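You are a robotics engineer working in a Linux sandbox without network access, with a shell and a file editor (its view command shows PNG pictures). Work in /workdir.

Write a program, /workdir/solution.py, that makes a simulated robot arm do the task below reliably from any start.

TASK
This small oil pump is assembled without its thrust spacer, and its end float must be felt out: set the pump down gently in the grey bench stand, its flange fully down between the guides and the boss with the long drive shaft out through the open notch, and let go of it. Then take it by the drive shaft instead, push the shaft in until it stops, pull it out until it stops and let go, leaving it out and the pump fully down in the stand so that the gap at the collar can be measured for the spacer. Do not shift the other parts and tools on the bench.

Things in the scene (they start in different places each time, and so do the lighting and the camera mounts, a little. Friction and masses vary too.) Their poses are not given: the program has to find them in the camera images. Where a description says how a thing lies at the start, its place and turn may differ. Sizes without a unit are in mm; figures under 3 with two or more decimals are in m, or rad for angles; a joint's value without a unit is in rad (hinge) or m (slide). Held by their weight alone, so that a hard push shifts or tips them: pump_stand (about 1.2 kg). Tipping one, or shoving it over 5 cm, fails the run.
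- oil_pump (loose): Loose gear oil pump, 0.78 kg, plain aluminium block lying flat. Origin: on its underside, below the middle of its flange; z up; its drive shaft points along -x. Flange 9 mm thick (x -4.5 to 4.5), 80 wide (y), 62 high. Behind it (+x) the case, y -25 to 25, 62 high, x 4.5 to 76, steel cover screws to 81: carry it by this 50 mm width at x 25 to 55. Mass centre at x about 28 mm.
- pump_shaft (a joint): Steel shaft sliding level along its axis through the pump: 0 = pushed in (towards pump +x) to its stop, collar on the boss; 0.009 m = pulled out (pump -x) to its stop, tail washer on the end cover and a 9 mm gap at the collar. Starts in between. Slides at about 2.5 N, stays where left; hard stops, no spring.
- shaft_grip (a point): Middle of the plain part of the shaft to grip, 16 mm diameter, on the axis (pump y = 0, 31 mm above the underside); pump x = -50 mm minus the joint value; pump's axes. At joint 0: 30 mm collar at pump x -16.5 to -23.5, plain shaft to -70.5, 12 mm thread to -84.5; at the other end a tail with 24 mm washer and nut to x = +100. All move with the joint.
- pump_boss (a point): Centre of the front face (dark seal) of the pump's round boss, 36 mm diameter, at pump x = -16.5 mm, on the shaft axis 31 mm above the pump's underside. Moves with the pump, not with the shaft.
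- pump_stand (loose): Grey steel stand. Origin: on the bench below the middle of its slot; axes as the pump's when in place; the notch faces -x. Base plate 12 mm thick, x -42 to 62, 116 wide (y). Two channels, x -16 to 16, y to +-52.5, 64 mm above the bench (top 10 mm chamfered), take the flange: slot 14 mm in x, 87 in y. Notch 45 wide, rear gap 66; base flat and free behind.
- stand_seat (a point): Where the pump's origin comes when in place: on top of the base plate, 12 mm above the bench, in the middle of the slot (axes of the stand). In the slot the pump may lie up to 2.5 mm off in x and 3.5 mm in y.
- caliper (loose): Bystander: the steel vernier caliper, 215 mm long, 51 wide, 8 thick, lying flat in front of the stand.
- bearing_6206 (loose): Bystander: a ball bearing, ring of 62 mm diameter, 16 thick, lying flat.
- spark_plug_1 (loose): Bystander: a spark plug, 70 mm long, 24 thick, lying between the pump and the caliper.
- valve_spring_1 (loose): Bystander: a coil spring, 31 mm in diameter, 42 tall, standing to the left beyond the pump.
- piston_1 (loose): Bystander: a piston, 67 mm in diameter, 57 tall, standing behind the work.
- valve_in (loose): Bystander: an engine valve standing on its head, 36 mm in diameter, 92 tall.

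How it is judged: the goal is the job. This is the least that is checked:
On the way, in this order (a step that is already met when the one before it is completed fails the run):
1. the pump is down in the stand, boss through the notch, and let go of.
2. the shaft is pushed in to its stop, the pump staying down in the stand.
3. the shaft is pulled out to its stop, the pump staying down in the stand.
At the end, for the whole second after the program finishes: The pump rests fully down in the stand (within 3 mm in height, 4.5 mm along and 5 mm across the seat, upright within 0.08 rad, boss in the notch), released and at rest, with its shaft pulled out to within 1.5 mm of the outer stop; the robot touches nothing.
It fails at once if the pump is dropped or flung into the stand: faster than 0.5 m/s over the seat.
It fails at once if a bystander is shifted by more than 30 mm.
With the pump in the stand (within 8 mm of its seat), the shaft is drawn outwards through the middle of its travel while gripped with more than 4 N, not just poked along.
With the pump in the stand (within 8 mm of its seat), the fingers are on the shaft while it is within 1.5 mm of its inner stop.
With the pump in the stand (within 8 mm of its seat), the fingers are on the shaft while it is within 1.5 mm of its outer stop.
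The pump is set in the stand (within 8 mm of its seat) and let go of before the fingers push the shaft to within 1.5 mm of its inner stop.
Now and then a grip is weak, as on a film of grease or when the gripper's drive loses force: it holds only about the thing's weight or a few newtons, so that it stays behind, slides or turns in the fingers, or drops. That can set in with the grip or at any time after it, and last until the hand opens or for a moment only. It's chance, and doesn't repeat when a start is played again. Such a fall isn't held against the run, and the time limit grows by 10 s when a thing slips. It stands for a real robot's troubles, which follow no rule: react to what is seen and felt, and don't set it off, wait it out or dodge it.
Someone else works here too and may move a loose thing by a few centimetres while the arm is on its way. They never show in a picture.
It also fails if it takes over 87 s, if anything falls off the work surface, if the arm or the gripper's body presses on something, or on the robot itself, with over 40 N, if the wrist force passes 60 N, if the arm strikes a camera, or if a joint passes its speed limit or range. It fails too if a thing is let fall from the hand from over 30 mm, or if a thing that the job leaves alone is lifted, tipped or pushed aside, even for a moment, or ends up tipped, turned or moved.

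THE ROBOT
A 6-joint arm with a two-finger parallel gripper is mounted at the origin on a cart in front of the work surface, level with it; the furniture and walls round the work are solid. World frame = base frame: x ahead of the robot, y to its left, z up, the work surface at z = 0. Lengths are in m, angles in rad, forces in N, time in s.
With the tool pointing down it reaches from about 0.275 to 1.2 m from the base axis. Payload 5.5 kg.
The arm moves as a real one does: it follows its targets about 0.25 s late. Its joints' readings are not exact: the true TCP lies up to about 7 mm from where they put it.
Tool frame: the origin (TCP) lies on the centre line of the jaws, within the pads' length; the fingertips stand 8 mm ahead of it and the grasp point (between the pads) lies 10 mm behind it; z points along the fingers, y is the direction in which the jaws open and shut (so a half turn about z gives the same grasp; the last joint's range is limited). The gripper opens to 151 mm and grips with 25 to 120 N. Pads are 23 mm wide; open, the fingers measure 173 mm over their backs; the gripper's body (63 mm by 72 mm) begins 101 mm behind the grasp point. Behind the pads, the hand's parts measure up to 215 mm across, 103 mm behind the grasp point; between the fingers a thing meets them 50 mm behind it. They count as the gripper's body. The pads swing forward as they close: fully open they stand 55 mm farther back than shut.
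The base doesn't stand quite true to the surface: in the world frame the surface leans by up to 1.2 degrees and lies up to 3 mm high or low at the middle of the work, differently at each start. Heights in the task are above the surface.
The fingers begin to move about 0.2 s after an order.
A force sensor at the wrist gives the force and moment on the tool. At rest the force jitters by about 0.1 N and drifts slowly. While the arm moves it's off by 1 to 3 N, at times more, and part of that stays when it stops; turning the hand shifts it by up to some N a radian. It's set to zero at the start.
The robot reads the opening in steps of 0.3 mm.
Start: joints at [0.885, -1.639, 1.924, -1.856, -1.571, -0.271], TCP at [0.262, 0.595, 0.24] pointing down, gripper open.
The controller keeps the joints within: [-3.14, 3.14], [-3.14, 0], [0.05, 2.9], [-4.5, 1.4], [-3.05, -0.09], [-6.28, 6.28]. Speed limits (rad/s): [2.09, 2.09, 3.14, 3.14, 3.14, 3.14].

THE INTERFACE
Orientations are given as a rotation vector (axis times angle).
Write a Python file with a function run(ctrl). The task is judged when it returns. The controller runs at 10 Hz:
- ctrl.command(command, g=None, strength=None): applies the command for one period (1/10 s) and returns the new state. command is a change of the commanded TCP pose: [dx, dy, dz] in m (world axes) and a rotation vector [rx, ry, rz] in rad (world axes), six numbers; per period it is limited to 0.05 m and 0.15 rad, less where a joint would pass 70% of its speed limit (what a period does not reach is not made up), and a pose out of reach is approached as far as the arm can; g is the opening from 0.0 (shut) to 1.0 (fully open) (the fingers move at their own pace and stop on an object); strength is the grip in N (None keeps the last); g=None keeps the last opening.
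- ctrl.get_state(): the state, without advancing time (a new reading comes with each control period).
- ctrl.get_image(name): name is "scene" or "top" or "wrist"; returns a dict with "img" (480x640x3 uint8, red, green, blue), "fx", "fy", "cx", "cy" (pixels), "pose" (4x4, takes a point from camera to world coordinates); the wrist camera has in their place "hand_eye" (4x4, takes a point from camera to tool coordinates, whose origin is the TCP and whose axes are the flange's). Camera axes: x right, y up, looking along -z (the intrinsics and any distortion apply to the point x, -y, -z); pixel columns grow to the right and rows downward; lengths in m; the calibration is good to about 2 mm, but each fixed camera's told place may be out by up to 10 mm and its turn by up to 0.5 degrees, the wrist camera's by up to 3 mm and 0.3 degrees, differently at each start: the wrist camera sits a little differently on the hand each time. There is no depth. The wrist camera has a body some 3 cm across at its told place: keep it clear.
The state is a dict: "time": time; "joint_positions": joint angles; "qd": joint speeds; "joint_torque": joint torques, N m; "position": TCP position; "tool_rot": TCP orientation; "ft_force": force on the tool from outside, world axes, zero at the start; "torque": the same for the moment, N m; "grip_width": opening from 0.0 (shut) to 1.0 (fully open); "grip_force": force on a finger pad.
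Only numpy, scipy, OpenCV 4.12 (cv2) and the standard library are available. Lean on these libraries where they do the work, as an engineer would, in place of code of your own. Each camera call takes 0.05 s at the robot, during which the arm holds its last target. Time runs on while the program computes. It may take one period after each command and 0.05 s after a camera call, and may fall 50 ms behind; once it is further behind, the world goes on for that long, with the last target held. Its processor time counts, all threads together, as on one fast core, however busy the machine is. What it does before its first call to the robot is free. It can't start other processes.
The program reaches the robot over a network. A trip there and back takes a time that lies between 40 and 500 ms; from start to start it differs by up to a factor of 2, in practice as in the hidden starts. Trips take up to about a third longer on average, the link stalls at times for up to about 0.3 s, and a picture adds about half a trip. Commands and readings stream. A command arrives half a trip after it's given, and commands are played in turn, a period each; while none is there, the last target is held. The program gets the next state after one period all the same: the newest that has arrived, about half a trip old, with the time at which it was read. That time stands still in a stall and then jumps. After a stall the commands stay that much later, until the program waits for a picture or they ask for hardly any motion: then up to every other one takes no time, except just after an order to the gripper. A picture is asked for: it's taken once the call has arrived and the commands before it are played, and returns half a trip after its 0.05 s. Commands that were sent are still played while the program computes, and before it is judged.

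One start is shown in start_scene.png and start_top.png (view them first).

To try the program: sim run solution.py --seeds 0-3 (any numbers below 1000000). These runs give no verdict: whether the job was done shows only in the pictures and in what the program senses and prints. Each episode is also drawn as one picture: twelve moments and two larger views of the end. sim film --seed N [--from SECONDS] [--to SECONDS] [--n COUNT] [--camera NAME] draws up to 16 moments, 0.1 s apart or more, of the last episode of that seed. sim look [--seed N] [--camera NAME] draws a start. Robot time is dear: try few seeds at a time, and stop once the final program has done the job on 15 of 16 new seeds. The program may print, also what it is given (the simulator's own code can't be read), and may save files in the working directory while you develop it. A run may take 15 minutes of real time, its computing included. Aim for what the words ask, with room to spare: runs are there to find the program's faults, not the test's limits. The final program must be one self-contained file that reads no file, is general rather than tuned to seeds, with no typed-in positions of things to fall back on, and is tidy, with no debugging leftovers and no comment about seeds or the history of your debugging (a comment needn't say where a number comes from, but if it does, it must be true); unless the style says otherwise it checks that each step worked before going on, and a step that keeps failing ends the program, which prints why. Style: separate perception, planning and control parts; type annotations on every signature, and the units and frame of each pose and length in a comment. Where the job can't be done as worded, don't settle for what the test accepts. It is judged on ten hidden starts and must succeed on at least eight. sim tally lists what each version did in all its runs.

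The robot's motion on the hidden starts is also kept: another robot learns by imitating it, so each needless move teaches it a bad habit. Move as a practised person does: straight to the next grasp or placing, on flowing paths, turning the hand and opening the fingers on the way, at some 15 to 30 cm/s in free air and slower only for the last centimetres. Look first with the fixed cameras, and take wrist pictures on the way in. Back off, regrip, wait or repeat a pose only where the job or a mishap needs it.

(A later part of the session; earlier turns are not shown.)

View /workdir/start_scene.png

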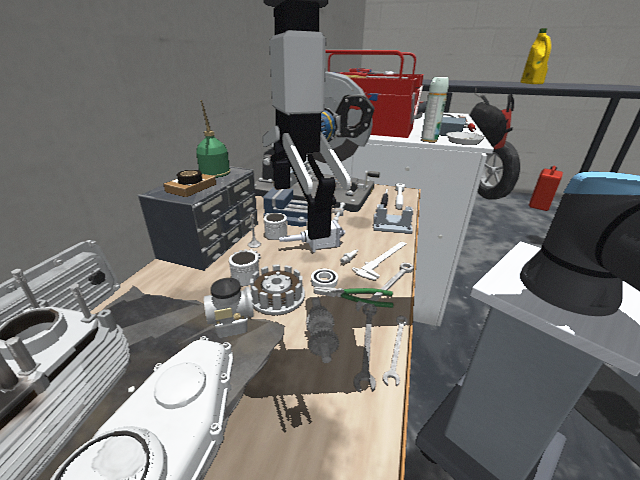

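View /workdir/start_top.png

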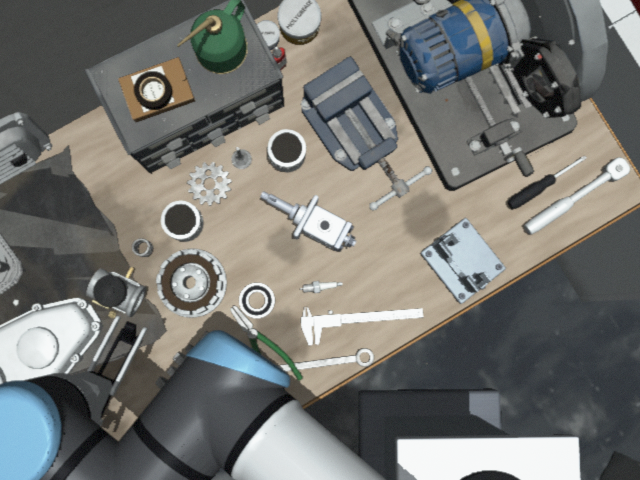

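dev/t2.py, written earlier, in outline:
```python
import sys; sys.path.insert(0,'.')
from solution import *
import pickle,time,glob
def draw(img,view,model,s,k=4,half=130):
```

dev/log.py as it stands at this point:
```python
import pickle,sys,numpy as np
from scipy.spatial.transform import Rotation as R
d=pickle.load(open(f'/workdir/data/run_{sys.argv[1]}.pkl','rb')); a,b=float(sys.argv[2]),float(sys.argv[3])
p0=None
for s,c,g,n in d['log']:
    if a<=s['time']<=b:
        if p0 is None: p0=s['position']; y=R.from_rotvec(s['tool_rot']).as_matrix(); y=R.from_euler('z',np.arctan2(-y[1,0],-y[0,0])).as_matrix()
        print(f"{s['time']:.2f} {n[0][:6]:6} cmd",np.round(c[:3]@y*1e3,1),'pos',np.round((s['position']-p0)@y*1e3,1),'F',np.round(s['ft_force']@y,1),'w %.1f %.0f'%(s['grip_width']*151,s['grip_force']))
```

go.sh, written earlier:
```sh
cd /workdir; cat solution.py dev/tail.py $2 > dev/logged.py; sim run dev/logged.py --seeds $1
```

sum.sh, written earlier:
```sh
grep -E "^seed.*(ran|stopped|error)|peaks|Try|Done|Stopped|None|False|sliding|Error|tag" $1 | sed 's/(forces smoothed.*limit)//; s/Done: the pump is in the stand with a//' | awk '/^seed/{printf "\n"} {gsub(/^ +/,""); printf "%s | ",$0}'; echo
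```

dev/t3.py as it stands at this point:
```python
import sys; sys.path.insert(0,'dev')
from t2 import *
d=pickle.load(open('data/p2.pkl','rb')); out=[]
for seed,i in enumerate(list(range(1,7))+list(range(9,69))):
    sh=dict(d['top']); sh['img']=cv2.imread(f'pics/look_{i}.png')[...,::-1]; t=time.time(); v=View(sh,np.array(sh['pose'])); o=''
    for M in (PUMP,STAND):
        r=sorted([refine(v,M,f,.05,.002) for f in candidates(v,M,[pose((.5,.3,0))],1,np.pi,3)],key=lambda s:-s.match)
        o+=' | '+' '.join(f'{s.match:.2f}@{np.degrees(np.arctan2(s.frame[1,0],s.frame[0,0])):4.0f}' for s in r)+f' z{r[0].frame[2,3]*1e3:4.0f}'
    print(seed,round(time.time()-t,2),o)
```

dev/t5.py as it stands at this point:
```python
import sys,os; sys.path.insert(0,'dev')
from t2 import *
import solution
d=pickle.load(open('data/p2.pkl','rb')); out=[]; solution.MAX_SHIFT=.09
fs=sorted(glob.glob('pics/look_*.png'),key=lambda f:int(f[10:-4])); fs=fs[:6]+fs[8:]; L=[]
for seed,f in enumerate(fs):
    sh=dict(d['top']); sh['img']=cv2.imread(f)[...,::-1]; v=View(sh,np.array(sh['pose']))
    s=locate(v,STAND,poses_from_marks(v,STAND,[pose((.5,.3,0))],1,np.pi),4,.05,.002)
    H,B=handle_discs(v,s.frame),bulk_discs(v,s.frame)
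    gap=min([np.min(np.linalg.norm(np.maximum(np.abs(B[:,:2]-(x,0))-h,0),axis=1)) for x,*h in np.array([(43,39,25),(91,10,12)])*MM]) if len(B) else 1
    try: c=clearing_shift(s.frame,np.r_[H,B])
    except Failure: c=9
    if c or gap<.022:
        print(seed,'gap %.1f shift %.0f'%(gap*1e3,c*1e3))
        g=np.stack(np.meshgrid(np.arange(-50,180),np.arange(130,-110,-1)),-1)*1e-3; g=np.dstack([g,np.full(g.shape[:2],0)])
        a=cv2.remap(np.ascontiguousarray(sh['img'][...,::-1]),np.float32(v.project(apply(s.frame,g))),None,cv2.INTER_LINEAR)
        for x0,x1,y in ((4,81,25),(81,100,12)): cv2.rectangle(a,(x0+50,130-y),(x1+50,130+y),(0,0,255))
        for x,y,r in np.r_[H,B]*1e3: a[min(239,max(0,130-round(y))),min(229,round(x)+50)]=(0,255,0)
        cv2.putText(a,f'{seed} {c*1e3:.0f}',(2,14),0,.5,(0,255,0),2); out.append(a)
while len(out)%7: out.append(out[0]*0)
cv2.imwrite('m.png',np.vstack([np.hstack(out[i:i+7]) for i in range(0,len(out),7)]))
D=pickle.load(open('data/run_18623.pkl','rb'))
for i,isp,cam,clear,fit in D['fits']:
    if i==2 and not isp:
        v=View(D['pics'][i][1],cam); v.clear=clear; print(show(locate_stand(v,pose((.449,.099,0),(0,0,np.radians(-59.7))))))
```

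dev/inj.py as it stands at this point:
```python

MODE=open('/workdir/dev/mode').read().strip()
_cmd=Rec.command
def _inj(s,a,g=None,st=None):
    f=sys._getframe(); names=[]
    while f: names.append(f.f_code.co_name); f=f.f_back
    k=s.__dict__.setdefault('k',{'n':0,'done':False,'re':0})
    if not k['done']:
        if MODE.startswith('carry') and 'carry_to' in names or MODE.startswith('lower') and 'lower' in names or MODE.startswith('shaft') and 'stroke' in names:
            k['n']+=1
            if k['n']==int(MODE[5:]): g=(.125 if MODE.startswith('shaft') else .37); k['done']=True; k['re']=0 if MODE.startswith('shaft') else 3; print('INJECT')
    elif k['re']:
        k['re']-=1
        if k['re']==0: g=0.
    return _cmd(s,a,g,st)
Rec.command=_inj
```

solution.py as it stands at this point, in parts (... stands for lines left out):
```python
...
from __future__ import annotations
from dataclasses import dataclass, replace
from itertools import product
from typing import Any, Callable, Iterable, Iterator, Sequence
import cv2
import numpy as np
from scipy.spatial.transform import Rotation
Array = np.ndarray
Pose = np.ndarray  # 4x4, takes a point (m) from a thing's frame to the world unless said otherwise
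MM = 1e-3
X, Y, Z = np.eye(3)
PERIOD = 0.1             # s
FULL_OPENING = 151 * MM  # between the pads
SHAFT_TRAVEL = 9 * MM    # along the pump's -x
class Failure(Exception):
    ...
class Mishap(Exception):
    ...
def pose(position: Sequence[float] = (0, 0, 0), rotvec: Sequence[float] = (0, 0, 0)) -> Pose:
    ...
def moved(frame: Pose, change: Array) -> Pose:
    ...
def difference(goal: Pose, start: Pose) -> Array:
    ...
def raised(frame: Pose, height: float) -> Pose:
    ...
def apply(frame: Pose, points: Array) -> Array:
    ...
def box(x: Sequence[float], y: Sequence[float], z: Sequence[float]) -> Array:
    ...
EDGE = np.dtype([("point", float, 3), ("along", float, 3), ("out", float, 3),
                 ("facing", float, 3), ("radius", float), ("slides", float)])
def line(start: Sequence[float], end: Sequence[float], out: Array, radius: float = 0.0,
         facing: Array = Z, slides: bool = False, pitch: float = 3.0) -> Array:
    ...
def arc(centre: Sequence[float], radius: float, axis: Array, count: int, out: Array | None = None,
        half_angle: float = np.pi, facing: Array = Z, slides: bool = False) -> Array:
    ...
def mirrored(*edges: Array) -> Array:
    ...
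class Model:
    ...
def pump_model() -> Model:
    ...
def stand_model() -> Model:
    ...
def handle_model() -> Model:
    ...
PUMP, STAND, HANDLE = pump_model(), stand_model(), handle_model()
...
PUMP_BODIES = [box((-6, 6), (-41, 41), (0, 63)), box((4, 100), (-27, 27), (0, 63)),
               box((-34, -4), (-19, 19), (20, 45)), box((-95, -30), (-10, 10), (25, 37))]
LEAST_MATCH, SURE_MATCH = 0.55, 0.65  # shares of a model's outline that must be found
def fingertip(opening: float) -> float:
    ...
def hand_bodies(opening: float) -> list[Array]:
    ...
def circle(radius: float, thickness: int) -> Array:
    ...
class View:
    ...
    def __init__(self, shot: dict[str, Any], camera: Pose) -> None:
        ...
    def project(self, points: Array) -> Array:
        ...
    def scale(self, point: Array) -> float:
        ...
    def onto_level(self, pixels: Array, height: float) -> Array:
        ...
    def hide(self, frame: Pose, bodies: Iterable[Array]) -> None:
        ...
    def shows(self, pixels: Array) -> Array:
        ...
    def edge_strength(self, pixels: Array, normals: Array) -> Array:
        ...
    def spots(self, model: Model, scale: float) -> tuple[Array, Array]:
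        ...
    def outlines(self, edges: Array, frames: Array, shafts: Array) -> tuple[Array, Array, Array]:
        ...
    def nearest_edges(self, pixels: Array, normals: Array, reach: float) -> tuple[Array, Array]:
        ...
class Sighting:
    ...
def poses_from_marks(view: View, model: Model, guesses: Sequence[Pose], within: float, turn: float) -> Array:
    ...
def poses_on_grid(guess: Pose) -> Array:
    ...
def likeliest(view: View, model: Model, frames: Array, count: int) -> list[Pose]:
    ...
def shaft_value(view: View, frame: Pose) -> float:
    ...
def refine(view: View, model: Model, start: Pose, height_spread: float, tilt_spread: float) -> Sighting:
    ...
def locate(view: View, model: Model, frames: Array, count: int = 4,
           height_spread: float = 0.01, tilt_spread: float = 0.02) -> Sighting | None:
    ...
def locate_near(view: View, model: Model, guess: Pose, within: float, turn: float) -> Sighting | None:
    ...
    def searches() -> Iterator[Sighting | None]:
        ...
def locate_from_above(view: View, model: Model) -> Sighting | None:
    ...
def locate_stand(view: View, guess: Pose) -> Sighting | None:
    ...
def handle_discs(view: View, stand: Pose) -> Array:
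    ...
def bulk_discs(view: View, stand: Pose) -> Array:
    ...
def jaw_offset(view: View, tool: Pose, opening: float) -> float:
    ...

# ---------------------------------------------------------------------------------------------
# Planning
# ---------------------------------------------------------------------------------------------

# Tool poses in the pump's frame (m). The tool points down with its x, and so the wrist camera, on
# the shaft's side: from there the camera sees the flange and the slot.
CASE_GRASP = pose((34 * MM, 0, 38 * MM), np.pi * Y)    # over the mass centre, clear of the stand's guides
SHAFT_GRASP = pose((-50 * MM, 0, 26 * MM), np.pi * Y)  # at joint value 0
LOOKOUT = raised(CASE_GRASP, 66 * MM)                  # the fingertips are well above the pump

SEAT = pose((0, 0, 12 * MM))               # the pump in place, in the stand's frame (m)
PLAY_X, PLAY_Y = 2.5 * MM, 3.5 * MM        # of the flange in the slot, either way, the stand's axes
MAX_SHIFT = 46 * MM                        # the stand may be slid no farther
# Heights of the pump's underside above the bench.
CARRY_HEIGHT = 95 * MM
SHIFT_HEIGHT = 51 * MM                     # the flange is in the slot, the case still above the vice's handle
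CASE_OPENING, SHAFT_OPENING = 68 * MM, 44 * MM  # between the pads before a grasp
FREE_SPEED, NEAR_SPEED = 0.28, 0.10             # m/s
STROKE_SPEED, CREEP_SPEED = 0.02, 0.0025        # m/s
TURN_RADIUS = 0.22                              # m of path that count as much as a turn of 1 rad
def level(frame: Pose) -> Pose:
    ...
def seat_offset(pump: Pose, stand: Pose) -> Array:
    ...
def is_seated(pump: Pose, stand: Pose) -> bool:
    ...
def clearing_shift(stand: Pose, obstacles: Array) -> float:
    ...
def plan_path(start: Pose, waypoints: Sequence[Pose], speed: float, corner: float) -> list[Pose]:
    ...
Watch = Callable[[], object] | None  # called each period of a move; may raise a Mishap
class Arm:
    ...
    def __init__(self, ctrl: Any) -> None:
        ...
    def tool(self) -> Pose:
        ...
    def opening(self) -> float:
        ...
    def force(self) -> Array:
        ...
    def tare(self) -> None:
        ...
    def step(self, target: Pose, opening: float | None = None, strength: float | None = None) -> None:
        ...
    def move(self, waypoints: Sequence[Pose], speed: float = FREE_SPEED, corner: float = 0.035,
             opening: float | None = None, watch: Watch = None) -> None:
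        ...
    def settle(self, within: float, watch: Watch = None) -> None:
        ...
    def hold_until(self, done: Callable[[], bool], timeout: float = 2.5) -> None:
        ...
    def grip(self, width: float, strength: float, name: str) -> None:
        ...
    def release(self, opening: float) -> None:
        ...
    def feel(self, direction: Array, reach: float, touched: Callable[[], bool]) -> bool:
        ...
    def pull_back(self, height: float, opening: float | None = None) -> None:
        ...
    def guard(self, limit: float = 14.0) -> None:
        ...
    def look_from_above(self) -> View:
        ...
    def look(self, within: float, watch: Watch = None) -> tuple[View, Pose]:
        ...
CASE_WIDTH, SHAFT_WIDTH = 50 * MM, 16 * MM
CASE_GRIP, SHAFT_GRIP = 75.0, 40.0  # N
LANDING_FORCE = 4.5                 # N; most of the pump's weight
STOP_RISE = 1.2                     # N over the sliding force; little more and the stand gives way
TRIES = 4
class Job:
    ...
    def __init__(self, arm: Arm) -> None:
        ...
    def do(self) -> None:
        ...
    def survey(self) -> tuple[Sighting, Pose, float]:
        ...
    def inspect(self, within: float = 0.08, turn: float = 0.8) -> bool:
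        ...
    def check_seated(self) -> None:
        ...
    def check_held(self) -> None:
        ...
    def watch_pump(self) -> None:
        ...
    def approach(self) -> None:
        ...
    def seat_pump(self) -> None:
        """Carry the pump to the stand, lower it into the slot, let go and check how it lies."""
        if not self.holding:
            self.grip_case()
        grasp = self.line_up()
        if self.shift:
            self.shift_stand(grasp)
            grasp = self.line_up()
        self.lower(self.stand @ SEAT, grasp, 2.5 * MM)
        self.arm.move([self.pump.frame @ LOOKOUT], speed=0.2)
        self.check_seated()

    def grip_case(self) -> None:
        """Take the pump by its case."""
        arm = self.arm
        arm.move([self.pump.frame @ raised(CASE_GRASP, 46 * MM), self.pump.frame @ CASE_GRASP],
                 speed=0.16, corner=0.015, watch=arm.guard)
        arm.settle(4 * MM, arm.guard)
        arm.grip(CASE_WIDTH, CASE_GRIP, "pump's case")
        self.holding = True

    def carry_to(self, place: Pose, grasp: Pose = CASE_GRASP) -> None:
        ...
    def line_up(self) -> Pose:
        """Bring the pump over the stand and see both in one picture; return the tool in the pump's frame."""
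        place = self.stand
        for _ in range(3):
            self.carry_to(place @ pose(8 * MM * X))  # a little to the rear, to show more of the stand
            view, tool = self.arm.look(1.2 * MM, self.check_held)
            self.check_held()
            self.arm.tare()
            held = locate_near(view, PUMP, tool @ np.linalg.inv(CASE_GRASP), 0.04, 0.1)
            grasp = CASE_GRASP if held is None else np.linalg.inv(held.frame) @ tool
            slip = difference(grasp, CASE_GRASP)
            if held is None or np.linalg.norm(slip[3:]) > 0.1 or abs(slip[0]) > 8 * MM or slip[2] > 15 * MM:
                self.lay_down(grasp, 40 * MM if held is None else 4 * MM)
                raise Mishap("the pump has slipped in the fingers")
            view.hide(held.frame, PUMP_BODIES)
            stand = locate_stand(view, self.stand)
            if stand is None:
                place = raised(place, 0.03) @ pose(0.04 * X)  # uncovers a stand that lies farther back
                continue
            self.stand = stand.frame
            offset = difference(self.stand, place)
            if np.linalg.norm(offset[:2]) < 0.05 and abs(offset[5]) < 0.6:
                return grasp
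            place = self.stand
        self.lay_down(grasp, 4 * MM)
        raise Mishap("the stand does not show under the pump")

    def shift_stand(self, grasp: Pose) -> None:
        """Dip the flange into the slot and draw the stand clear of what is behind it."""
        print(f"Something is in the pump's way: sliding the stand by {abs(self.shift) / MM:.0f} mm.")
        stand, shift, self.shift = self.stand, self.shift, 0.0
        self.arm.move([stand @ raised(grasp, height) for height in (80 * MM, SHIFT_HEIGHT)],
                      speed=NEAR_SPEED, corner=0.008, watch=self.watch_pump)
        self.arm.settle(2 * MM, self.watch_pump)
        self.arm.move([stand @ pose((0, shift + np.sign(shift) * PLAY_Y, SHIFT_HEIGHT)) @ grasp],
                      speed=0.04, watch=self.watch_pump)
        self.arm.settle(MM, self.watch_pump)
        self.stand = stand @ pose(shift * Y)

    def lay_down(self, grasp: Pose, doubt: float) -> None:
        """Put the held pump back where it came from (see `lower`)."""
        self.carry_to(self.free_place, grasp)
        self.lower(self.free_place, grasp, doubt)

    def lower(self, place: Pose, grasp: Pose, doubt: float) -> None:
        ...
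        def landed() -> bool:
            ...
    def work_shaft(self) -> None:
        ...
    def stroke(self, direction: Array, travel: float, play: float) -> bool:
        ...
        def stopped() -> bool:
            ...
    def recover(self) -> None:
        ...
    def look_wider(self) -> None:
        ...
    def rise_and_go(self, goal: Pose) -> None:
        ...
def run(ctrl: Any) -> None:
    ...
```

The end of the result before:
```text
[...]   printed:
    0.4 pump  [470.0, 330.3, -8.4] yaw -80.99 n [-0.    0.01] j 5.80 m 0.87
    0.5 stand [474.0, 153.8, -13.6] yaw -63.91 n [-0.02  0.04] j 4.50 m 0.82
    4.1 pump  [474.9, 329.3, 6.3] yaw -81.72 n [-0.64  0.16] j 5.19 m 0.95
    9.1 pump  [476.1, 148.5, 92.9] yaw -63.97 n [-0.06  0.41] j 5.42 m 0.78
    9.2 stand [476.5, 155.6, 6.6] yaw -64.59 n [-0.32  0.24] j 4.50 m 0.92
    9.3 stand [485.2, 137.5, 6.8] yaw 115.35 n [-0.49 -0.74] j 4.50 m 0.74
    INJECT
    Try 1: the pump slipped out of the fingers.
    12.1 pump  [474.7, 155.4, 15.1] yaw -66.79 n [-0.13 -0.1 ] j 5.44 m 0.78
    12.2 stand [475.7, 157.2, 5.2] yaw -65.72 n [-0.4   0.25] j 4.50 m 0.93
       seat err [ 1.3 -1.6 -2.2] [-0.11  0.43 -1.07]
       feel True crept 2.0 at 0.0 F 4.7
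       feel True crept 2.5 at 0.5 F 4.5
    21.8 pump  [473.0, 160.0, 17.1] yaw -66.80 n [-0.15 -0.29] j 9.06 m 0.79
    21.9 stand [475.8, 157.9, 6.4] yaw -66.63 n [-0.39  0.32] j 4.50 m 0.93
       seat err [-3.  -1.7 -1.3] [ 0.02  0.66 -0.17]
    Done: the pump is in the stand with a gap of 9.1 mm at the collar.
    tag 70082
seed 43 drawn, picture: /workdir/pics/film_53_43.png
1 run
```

```bash
cd /workdir; cat > dev/t8.py <<'E'
import sys,os; sys.path.insert(0,'dev')
from t2 import *
d=pickle.load(open('data/p2.pkl','rb')); out=[]
fs=sorted(glob.glob('pics/look_*.png'),key=lambda f:int(f[10:-4])); fs=fs[:6]+fs[8:]
for seed,f in enumerate(fs):
    sh=dict(d['top']); sh['img']=cv2.imread(f)[...,::-1]; v=View(sh,np.array(sh['pose']))
    s=locate(v,PUMP,poses_from_marks(v,PUMP,[pose((.5,.3,0))],1,np.pi),4,.05,.002)
    g=np.stack(np.meshgrid(np.arange(-50,120),np.arange(100,-100,-1)),-1)*1e-3; g=np.dstack([g,np.full(g.shape[:2],.05)])
    a=cv2.remap(np.ascontiguousarray(sh['img'][...,::-1]),np.float32(v.project(apply(s.frame,g))),None,cv2.INTER_LINEAR)
    cv2.rectangle(a,(72,48),(96,152),(0,0,255)); cv2.putText(a,str(seed),(2,14),0,.5,(0,255,0),2); out.append(a)
cv2.imwrite('m.png',np.vstack([np.hstack(out[i:i+15]) for i in range(0,120,15)]))
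E
python3 dev/t8.py
```

View /workdir/m.png

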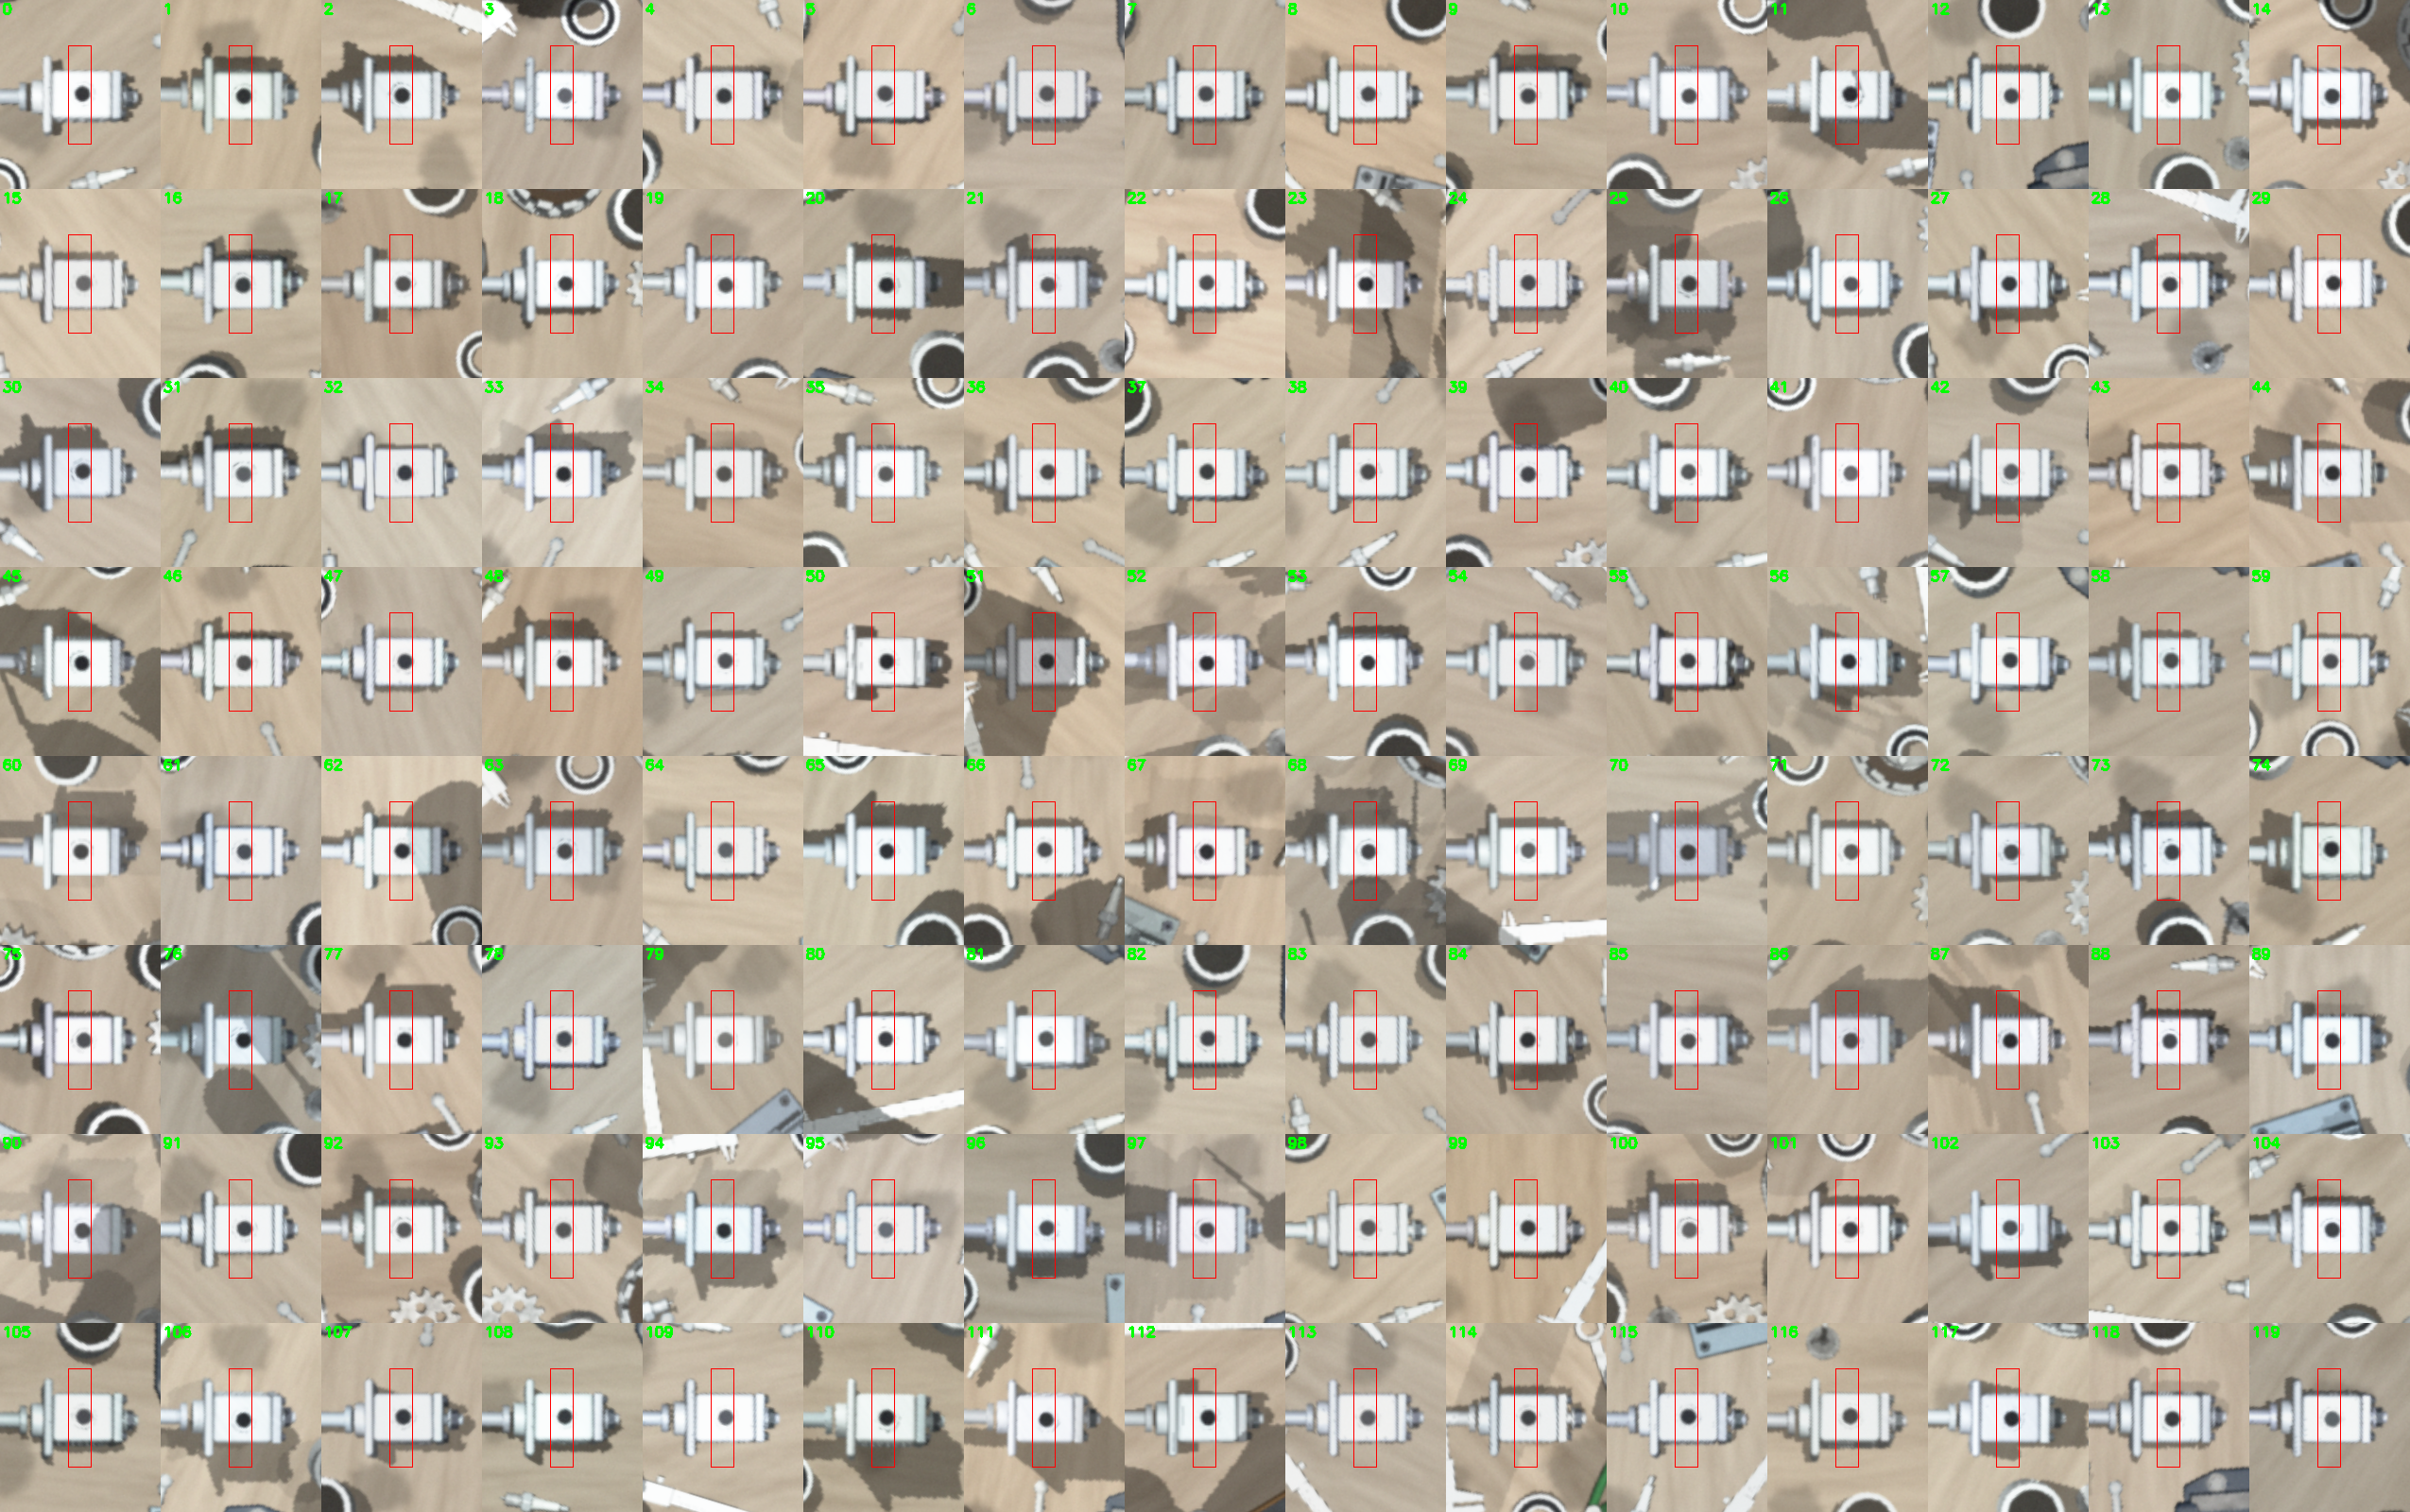

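```bash
cd /workdir; python3 - <<'E'
s=open('solution.py').read()
def between(a,b,new):
    global s
    i=s.index(a); j=s.index(b,i); s=s[:i]+new+s[j:]
def rep(a,b):
    global s
    assert a in s,a
    s=s.replace(a,b)
rep("(34 * MM, 0, 38 * MM)","(34 * MM, 0, 43 * MM)")
rep("raised(CASE_GRASP, 66 * MM)","raised(CASE_GRASP, 62 * MM)")
rep("raised(CASE_GRASP, 46 * MM)","raised(CASE_GRASP, 42 * MM)")
rep("slip[2] > 15 * MM","slip[2] > 10 * MM")
rep("40 * MM if held is None","26 * MM if held is None")
rep('''        self.carry_to(self.free_place, grasp)
''','''        self.carry_to(self.free_place, grasp)
        self.arm.settle(MM, self.check_held)
        self.arm.tare()
''')
rep('''            self.shift_stand(grasp)
            grasp = self.line_up()
''','''            grasp = self.shift_stand(grasp)
''')
between("    def shift_stand(","    def lay_down(",'''    def shift_stand(self, grasp: Pose) -> Pose:
        """Dip the flange into the slot, draw the stand clear with it and line up again (see `line_up`)."""
        print(f"Something is in the pump's way: sliding the stand by {abs(self.shift) / MM:.0f} mm.")
        arm, side = self.arm, np.sign(self.shift)
        clear = self.stand @ pose(self.shift * Y)
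        arm.move([self.stand @ raised(grasp, height) for height in (80 * MM, SHIFT_HEIGHT)],
                 speed=NEAR_SPEED, corner=0.008, watch=self.watch_pump)
        arm.settle(2 * MM, self.watch_pump)
        arm.move([clear @ pose((0, side * PLAY_Y, SHIFT_HEIGHT)) @ grasp], speed=0.04, watch=self.watch_pump)
        self.stand, self.shift = clear, 0.0
        arm.settle(MM, self.watch_pump)
        grasp = self.line_up()
        left = (np.linalg.inv(self.stand) @ clear)[1, 3]
        if side * left > 5 * MM:
            self.shift = left
            raise Mishap("the stand did not slide clear")
        return grasp

''')
open('solution.py','w').write(s)
E
cat > dev/inj2.py <<'E'

MODE=open('/workdir/dev/mode').read().strip()
_grip=Job.grip_case; _ln=locate_near; _do=Job.do; _first=[True]
def grip_case(s):
    global CASE_GRASP, locate_near
    if MODE=='turn' and _first[0]:
        _first[0]=False; G=CASE_GRASP; CASE_GRASP=G@pose(rotvec=-.25*Y); _grip(s); CASE_GRASP=G; return
    _grip(s)
    if MODE=='blind' and _first[0]:
        _first[0]=False
        def once(*a):
            global locate_near
            locate_near=_ln
        locate_near=once
Job.grip_case=grip_case
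def do(s):
    _do(s)
    if MODE=='diff': s.rise_and_go(s.home); s.arm.settle(MM); s.arm.look_from_above()
Job.do=do
E
for m in turn:44 blind:45; do echo ${m%:*} > dev/mode; bash dev/go.sh ${m#*:} dev/inj2.py; done; echo diff > dev/mode; for s in 116 73 82 75; do bash dev/go.sh $s dev/inj2.py; done > out5.txt; bash dev/sum.sh out5.txt; python3 - <<'E'
import pickle,cv2,numpy as np,re
out=[]
for t in re.findall(r'tag (\d+)',open('/workdir/out5.txt').read()):
    P=pickle.load(open(f'/workdir/data/run_{t}.pkl','rb'))['pics']; a,b=(P[i][1]['img'][80:400,120:600,::-1] for i in (0,-1))
    out.append(np.vstack([b,np.clip(cv2.absdiff(a,b).astype(int)*3,0,255).astype(np.uint8)]))
cv2.imwrite('/workdir/m.png',np.hstack(out))
E
```

View /workdir/m.png

```text
seed 44: ran (41.13 s, 0.92 s of it while the program computed)
  peaks (forces smoothed over 0.04 s; joint_speed as a share of its limit): {'wrist_N': 14.87, 'joint_speed': 0.39}
  printed:
    0.4 pump  [480.1, 290.0, -27.1] yaw -6.62 n [-0.  0.] j 4.65 m 0.86
    0.5 stand [487.9, 142.9, -18.3] yaw -79.04 n [-0.01  0.03] j 4.50 m 0.71
    4.5 pump  [475.0, 289.8, 3.4] yaw -7.11 n [-0.84  0.4 ] j 3.76 m 0.95
    10.2 pump  None
    10.4 pump  None
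    10.6 pump  [485.5, 147.5, 98.8] yaw -78.72 n [  2.43 -11.62] j 3.60 m 0.82
       feel True crept 3.5 at 1.7 F 5.1
    Try 1: the pump has slipped in the fingers.
    18.6 pump  [475.7, 289.5, -0.0] yaw -6.73 n [-0.8   0.36] j 3.89 m 0.94
    24.5 pump  [486.6, 138.7, 97.2] yaw -78.82 n [0.57 0.82] j 3.79 m 0.79
    24.6 stand [481.6, 142.0, 5.6] yaw -79.18 n [-0.59  1.35] j 4.50 m 0.93
    24.6 stand [485.5, 122.4, 5.9] yaw 100.90 n [-1.    0.13] j 4.50 m 0.73
       feel True crept 3.5 at 1.7 F 4.7
    29.6 pump  [482.5, 142.3, 16.6] yaw -79.09 n [-1.44  1.35] j 3.78 m 0.77
    29.7 stand [481.6, 141.7, 4.8] yaw -79.28 n [-0.76  1.14] j 4.50 m 0.94
       seat err [-0.2  1.1 -0.2] [ 0.62 -0.34  0.2 ]
       feel True crept 2.5 at 0.9 F 5.0
       feel True crept 2.5 at 1.0 F 5.1
    39.6 pump  [482.2, 145.8, 16.9] yaw -79.05 n [-1.46  1.05] j 9.08 m 0.80
    39.6 stand [481.5, 142.8, 5.6] yaw -79.12 n [-0.83  1.3 ] j 4.50 m 0.94
       seat err [-2.6  1.4 -0.7] [0.67 0.13 0.07]
    Done: the pump is in the stand with a gap of 9.1 mm at the collar.
    tag 11376
seed 44 drawn, picture: /workdir/pics/film_54_44.png
1 run
seed 45: ran (50.88 s, 0.56 s of it while the program computed)
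  peaks (forces smoothed over 0.04 s; joint_speed as a share of its limit): {'wrist_N': 16.45, 'joint_speed': 0.28}
  printed:
    0.3 pump  [498.3, 293.0, 8.2] yaw 70.71 n [-0.   -0.01] j 5.86 m 0.77
    0.5 stand [492.8, 122.8, -12.3] yaw -37.48 n [-0.02  0.01] j 4.50 m 0.75
    0.5 handle [595.9, 141.9, -0.0] yaw -146.93 n [0.02 0.01] j 4.50 m 0.92
    5.2 pump  [492.9, 302.4, 5.1] yaw 70.37 n [0.12 0.02] j 5.80 m 0.95
       feel True crept 27.0 at 25.0 F 7.4
    Try 1: the pump has slipped in the fingers.
    28.5 pump  [493.1, 302.5, 2.3] yaw 70.34 n [0.34 0.18] j 5.79 m 0.95
    34.8 pump  [497.7, 119.3, 95.7] yaw -37.12 n [-0.48  0.68] j 5.98 m 0.82
    34.8 stand [486.8, 131.7, 3.5] yaw -37.49 n [-0.11 -0.25] j 4.50 m 0.91
    34.9 stand [502.7, 119.6, 3.0] yaw 142.59 n [ 0.96 -1.2 ] j 4.50 m 0.69
       feel True crept 3.2 at 1.3 F 4.8
    40.0 pump  [487.0, 132.1, 14.9] yaw -36.90 n [-0.3  -0.08] j 5.87 m 0.82
    40.1 stand [486.8, 131.2, 2.8] yaw -37.79 n [-0.03  0.03] j 4.50 m 0.90
       seat err [-0.3  0.8  0.2] [ 0.25 -0.14  0.89]
       feel True crept 1.7 at 0.2 F 5.3
       feel True crept 2.5 at 0.4 F 4.5
    49.3 pump  [484.2, 134.2, 15.8] yaw -36.88 n [-0.52 -0.03] j 9.08 m 0.86
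    49.4 stand [485.4, 132.1, 3.8] yaw -37.03 n [0.25 0.04] j 4.50 m 0.91
       seat err [-2.2  0.9  0. ] [ 0.52 -0.57  0.15]
    Done: the pump is in the stand with a gap of 9.1 mm at the collar.
    tag 10303
seed 45 drawn, picture: /workdir/pics/film_55_45.png
1 run

seed 116: ran (30.7 s, 0.39 s of it while the program computed) | peaks : {'wrist_N': 16.81, 'joint_speed': 0.31} | gap of 9.2 mm at the collar. | tag 61905 | 
seed 73: ran (30.84 s, 0.42 s of it while the program computed) | peaks : {'wrist_N': 13.21, 'joint_speed': 0.31} | gap of 9.4 mm at the collar. | tag 8670 | 
seed 82: ran (31.19 s, 0.36 s of it while the program computed) | peaks : {'wrist_N': 17.19, 'joint_speed': 0.3}; upsets: ['oil_pump was moved 34 mm at 2.4 s'] | gap of 9.7 mm at the collar. | tag 87271 | 
seed 75: ran (37.58 s, 0.74 s of it while the program computed) | peaks : {'wrist_N': 14.63, 'joint_speed': 0.42}; upsets: ['oil_pump was moved 33 mm at 2.5 s'] | 5.2 pump  None | Something is in the pump's way: sliding the stand by 26 mm. | gap of 9.4 mm at the collar. | tag 20047 |
```

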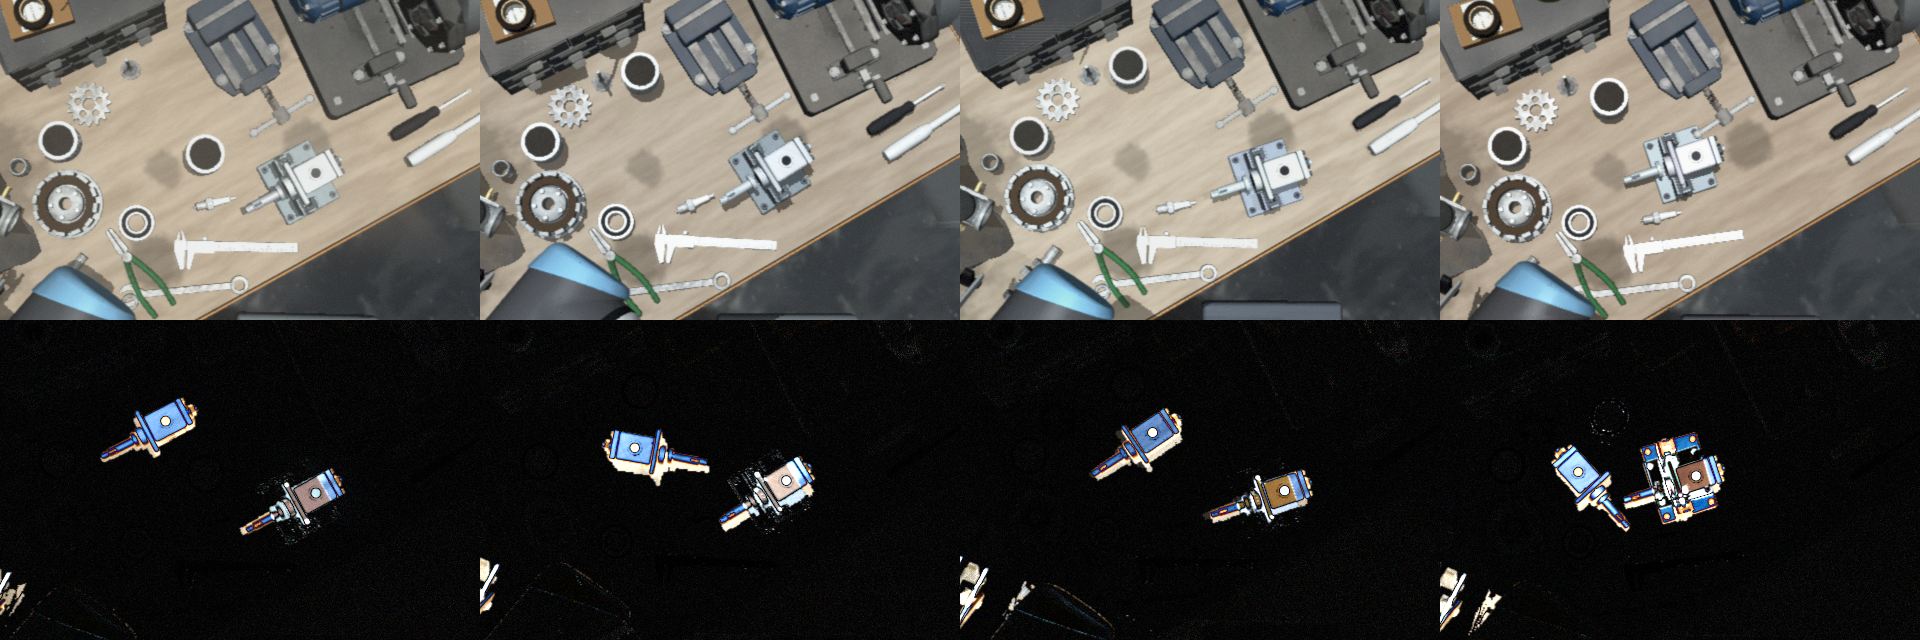

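```bash
cd /workdir; grep -A8 "^seed 75:" out5.txt; python3 dev/log.py 20047 5.2 9.3; sim film --seed 75 --from 5.0 --to 8.5 --n 12 --camera wrist; cp pics/$(ls -t pics | head -1) m2.png; python3 -c "
import pickle,cv2,numpy as np
P=pickle.load(open('data/run_20047.pkl','rb'))['pics']; cv2.imwrite('m.png',cv2.resize(P[1][1]['img'][...,::-1],None,fx=2,fy=2))
a,b=(cv2.cvtColor(P[i][1]['img'][150:205,262:317],cv2.COLOR_RGB2GRAY).astype(np.float32) for i in (0,-1)); print(cv2.findTransformECC(a,b,np.eye(2,3,dtype=np.float32),cv2.MOTION_TRANSLATION))"
```

View /workdir/m.png

View /workdir/m2.png

```text
seed 75: ran (37.58 s, 0.74 s of it while the program computed)
  peaks (forces smoothed over 0.04 s; joint_speed as a share of its limit): {'wrist_N': 14.63, 'joint_speed': 0.42}; upsets: ['oil_pump was moved 33 mm at 2.5 s']
  printed:
    0.5 pump  [488.3, 381.1, -30.1] yaw 43.00 n [0.01 0.  ] j 6.12 m 0.90
    0.6 stand [523.4, 238.8, -38.1] yaw -73.52 n [ 0.01 -0.03] j 4.50 m 0.83
    0.6 handle [579.1, 150.7, -0.1] yaw -146.56 n [-0.03 -0.02] j 4.50 m 0.81
    5.2 pump  None
    5.3 pump  [527.8, 370.7, 0.9] yaw 42.41 n [ 0.09 -0.89] j 5.81 m 0.91
    11.7 pump  [521.9, 231.4, 90.5] yaw -73.18 n [-0.96  2.01] j 5.72 m 0.77
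5.39 move   cmd [ 0.8 -1.3 -0.6] pos [0. 0. 0.] F [-0.1 -0.4  0.2] w 67.9 0
5.47 move   cmd [ 2.4 -3.8 -1.9] pos [-0. -0. -0.] F [-0.3 -0.5  0.3] w 67.9 0
5.54 move   cmd [ 4.1 -6.3 -3.2] pos [-0.  0. -0.] F [-0.2 -0.4  0.3] w 67.9 0
5.74 move   cmd [ 5.6 -8.6 -4.4] pos [-0.  0.  0.] F [-0.2 -0.4  0.2] w 67.9 0
5.83 move   cmd [ 4.9 -7.5 -4. ] pos [ 0.1 -0.1 -0.1] F [-0.2 -0.1  0.3] w 67.9 0
5.95 move   cmd [ 3.4 -5.2 -5.2] pos [ 0.8 -1.2 -0.6] F [-0.1 -0.4  0.2] w 67.9 0
6.05 move   cmd [ 2.  -2.9 -7. ] pos [ 2.1 -3.2 -1.6] F [-0.2  0.1  0.7] w 67.9 0
6.09 move   cmd [ 0.6 -0.7 -8.8] pos [ 3.  -4.6 -2.3] F [-0.9  0.3  0.7] w 67.9 0
6.19 move   cmd [  0.1   0.1 -10.7] pos [ 6.2 -9.2 -4.6] F [-1.1  0.6  0.8] w 67.9 0
6.32 move   cmd [ 0.1  0.1 -8.2] pos [ 11.3 -17.1  -8.8] F [-1.1  0.2 -0.1] w 67.9 0
6.45 move   cmd [ 0.   0.1 -4.9] pos [ 16.7 -25.3 -14.4] F [-0.2 -0.7  0. ] w 67.9 0
6.54 move   cmd [ 0.   0.  -1.6] pos [ 19.6 -29.7 -19.5] F [-0.6 -0.8  0.8] w 67.9 0
6.64 settle cmd [0. 0. 0.] pos [ 21.8 -32.9 -26.1] F [-0.8 -0.3  0.8] w 67.9 0
6.73 settle cmd [0. 0. 0.] pos [ 22.9 -34.5 -33.2] F [ 0.5 -0.1  0.7] w 67.9 0
6.81 settle cmd [0. 0. 0.] pos [ 23.4 -35.2 -39.1] F [ 0.1 -0.9  0.8] w 67.9 0
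6.88 grip   cmd [0. 0. 0.] pos [ 23.7 -35.5 -44.8] F [-0.3 -1.3 -0.2] w 67.9 0
7.03 hold_u cmd [0. 0. 0.] pos [ 23.9 -35.8 -53.4] F [-0.7 -1.   0.7] w 67.9 0
7.11 hold_u cmd [0. 0. 0.] pos [ 24.  -35.8 -56.5] F [-1.1  1.3  0.7] w 67.9 0
7.18 hold_u cmd [0. 0. 0.] pos [ 24.  -35.8 -58.2] F [-0.5  0.2  0.4] w 67.9 0
7.34 hold_u cmd [0. 0. 0.] pos [ 24.1 -35.8 -59.8] F [-0.6  0.8  0.9] w 67.9 0
7.42 hold_u cmd [0. 0. 0.] pos [ 24.1 -35.8 -60.1] F [-0.8  0.7  1. ] w 67.9 0
7.52 hold_u cmd [0. 0. 0.] pos [ 24.1 -35.9 -60.3] F [-0.7 -0.2  0.2] w 60.3 0
7.64 hold_u cmd [0. 0. 0.] pos [ 24.7 -36.1 -59.9] F [-0.9  0.3  8.4] w 47.8 79
7.75 move   cmd [0.  0.  3.8] pos [ 24.7 -36.1 -59.9] F [-1.5  0.5  9.1] w 47.8 79
7.84 move   cmd [0.  0.  8.4] pos [ 24.7 -36.1 -59.9] F [-1.1  0.7  8.7] w 47.8 79
7.88 move   cmd [ 0.   0.  15.1] pos [ 24.7 -36.1 -59.9] F [-1.3  0.7  8.9] w 47.8 79
7.97 move   cmd [ 0.  0. 21.] pos [ 24.7 -36.1 -59.8] F [-1.3  0.7  8.9] w 47.8 79
8.10 move   cmd [-0.2 -0.2 19.6] pos [ 24.7 -36.1 -59.9] F [-1.2  0.7  9. ] w 47.8 79
8.25 move   cmd [-1.5 -1.3 13.3] pos [ 24.  -35.8 -59.5] F [-0.5 -0.1 -6.7] w 47.8 79
8.31 move   cmd [-2.8 -2.4  8.4] pos [ 23.5 -35.6 -58.3] F [-1.  -0.1 -7.4] w 47.8 79
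8.41 move   cmd [-4.4 -3.8  3.9] pos [ 23.3 -35.6 -52.9] F [ 0.1  0.5 -8.3] w 47.5 80
8.53 move   cmd [-6.3 -5.4  0.3] pos [ 23.4 -35.6 -39.3] F [-0.4  0.3 -7.2] w 47.5 80
8.59 move   cmd [-8.  -6.9  0. ] pos [ 23.6 -35.7 -30.6] F [ 0.8 -0.5 -6.9] w 47.5 80
8.69 move   cmd [-8.4 -7.2  0. ] pos [ 23.8 -36.  -13.9] F [ 0.  -0.4 -6.5] w 47.5 80
8.83 move   cmd [-8.4 -7.2  0. ] pos [ 22.6 -37.2   7.3] F [ 0.3  0.2 -6. ] w 47.5 80
8.90 move   cmd [-8.4 -7.2  0. ] pos [ 21.2 -38.4  15. ] F [ 1.2 -0.8 -5.2] w 47.5 80
9.00 move   cmd [-8.4 -7.2  0. ] pos [ 18.  -41.   23.3] F [-0.  -0.3 -6. ] w 47.5 80
9.14 move   cmd [-8.4 -7.2  0. ] pos [ 10.9 -47.   29.2] F [-0.7 -0.7 -6.6] w 47.5 80
9.23 move   cmd [-8.4 -7.2  0. ] pos [  5.3 -51.6  30.9] F [ 0.4  0.  -6.3] w 47.5 80
picture: /workdir/pics/part_2_75.png
(0.99812015229211, array([[ 1.        ,  0.        ,  0.06208749],
       [ 0.        ,  1.        , -0.06521495]], dtype=float32))
```

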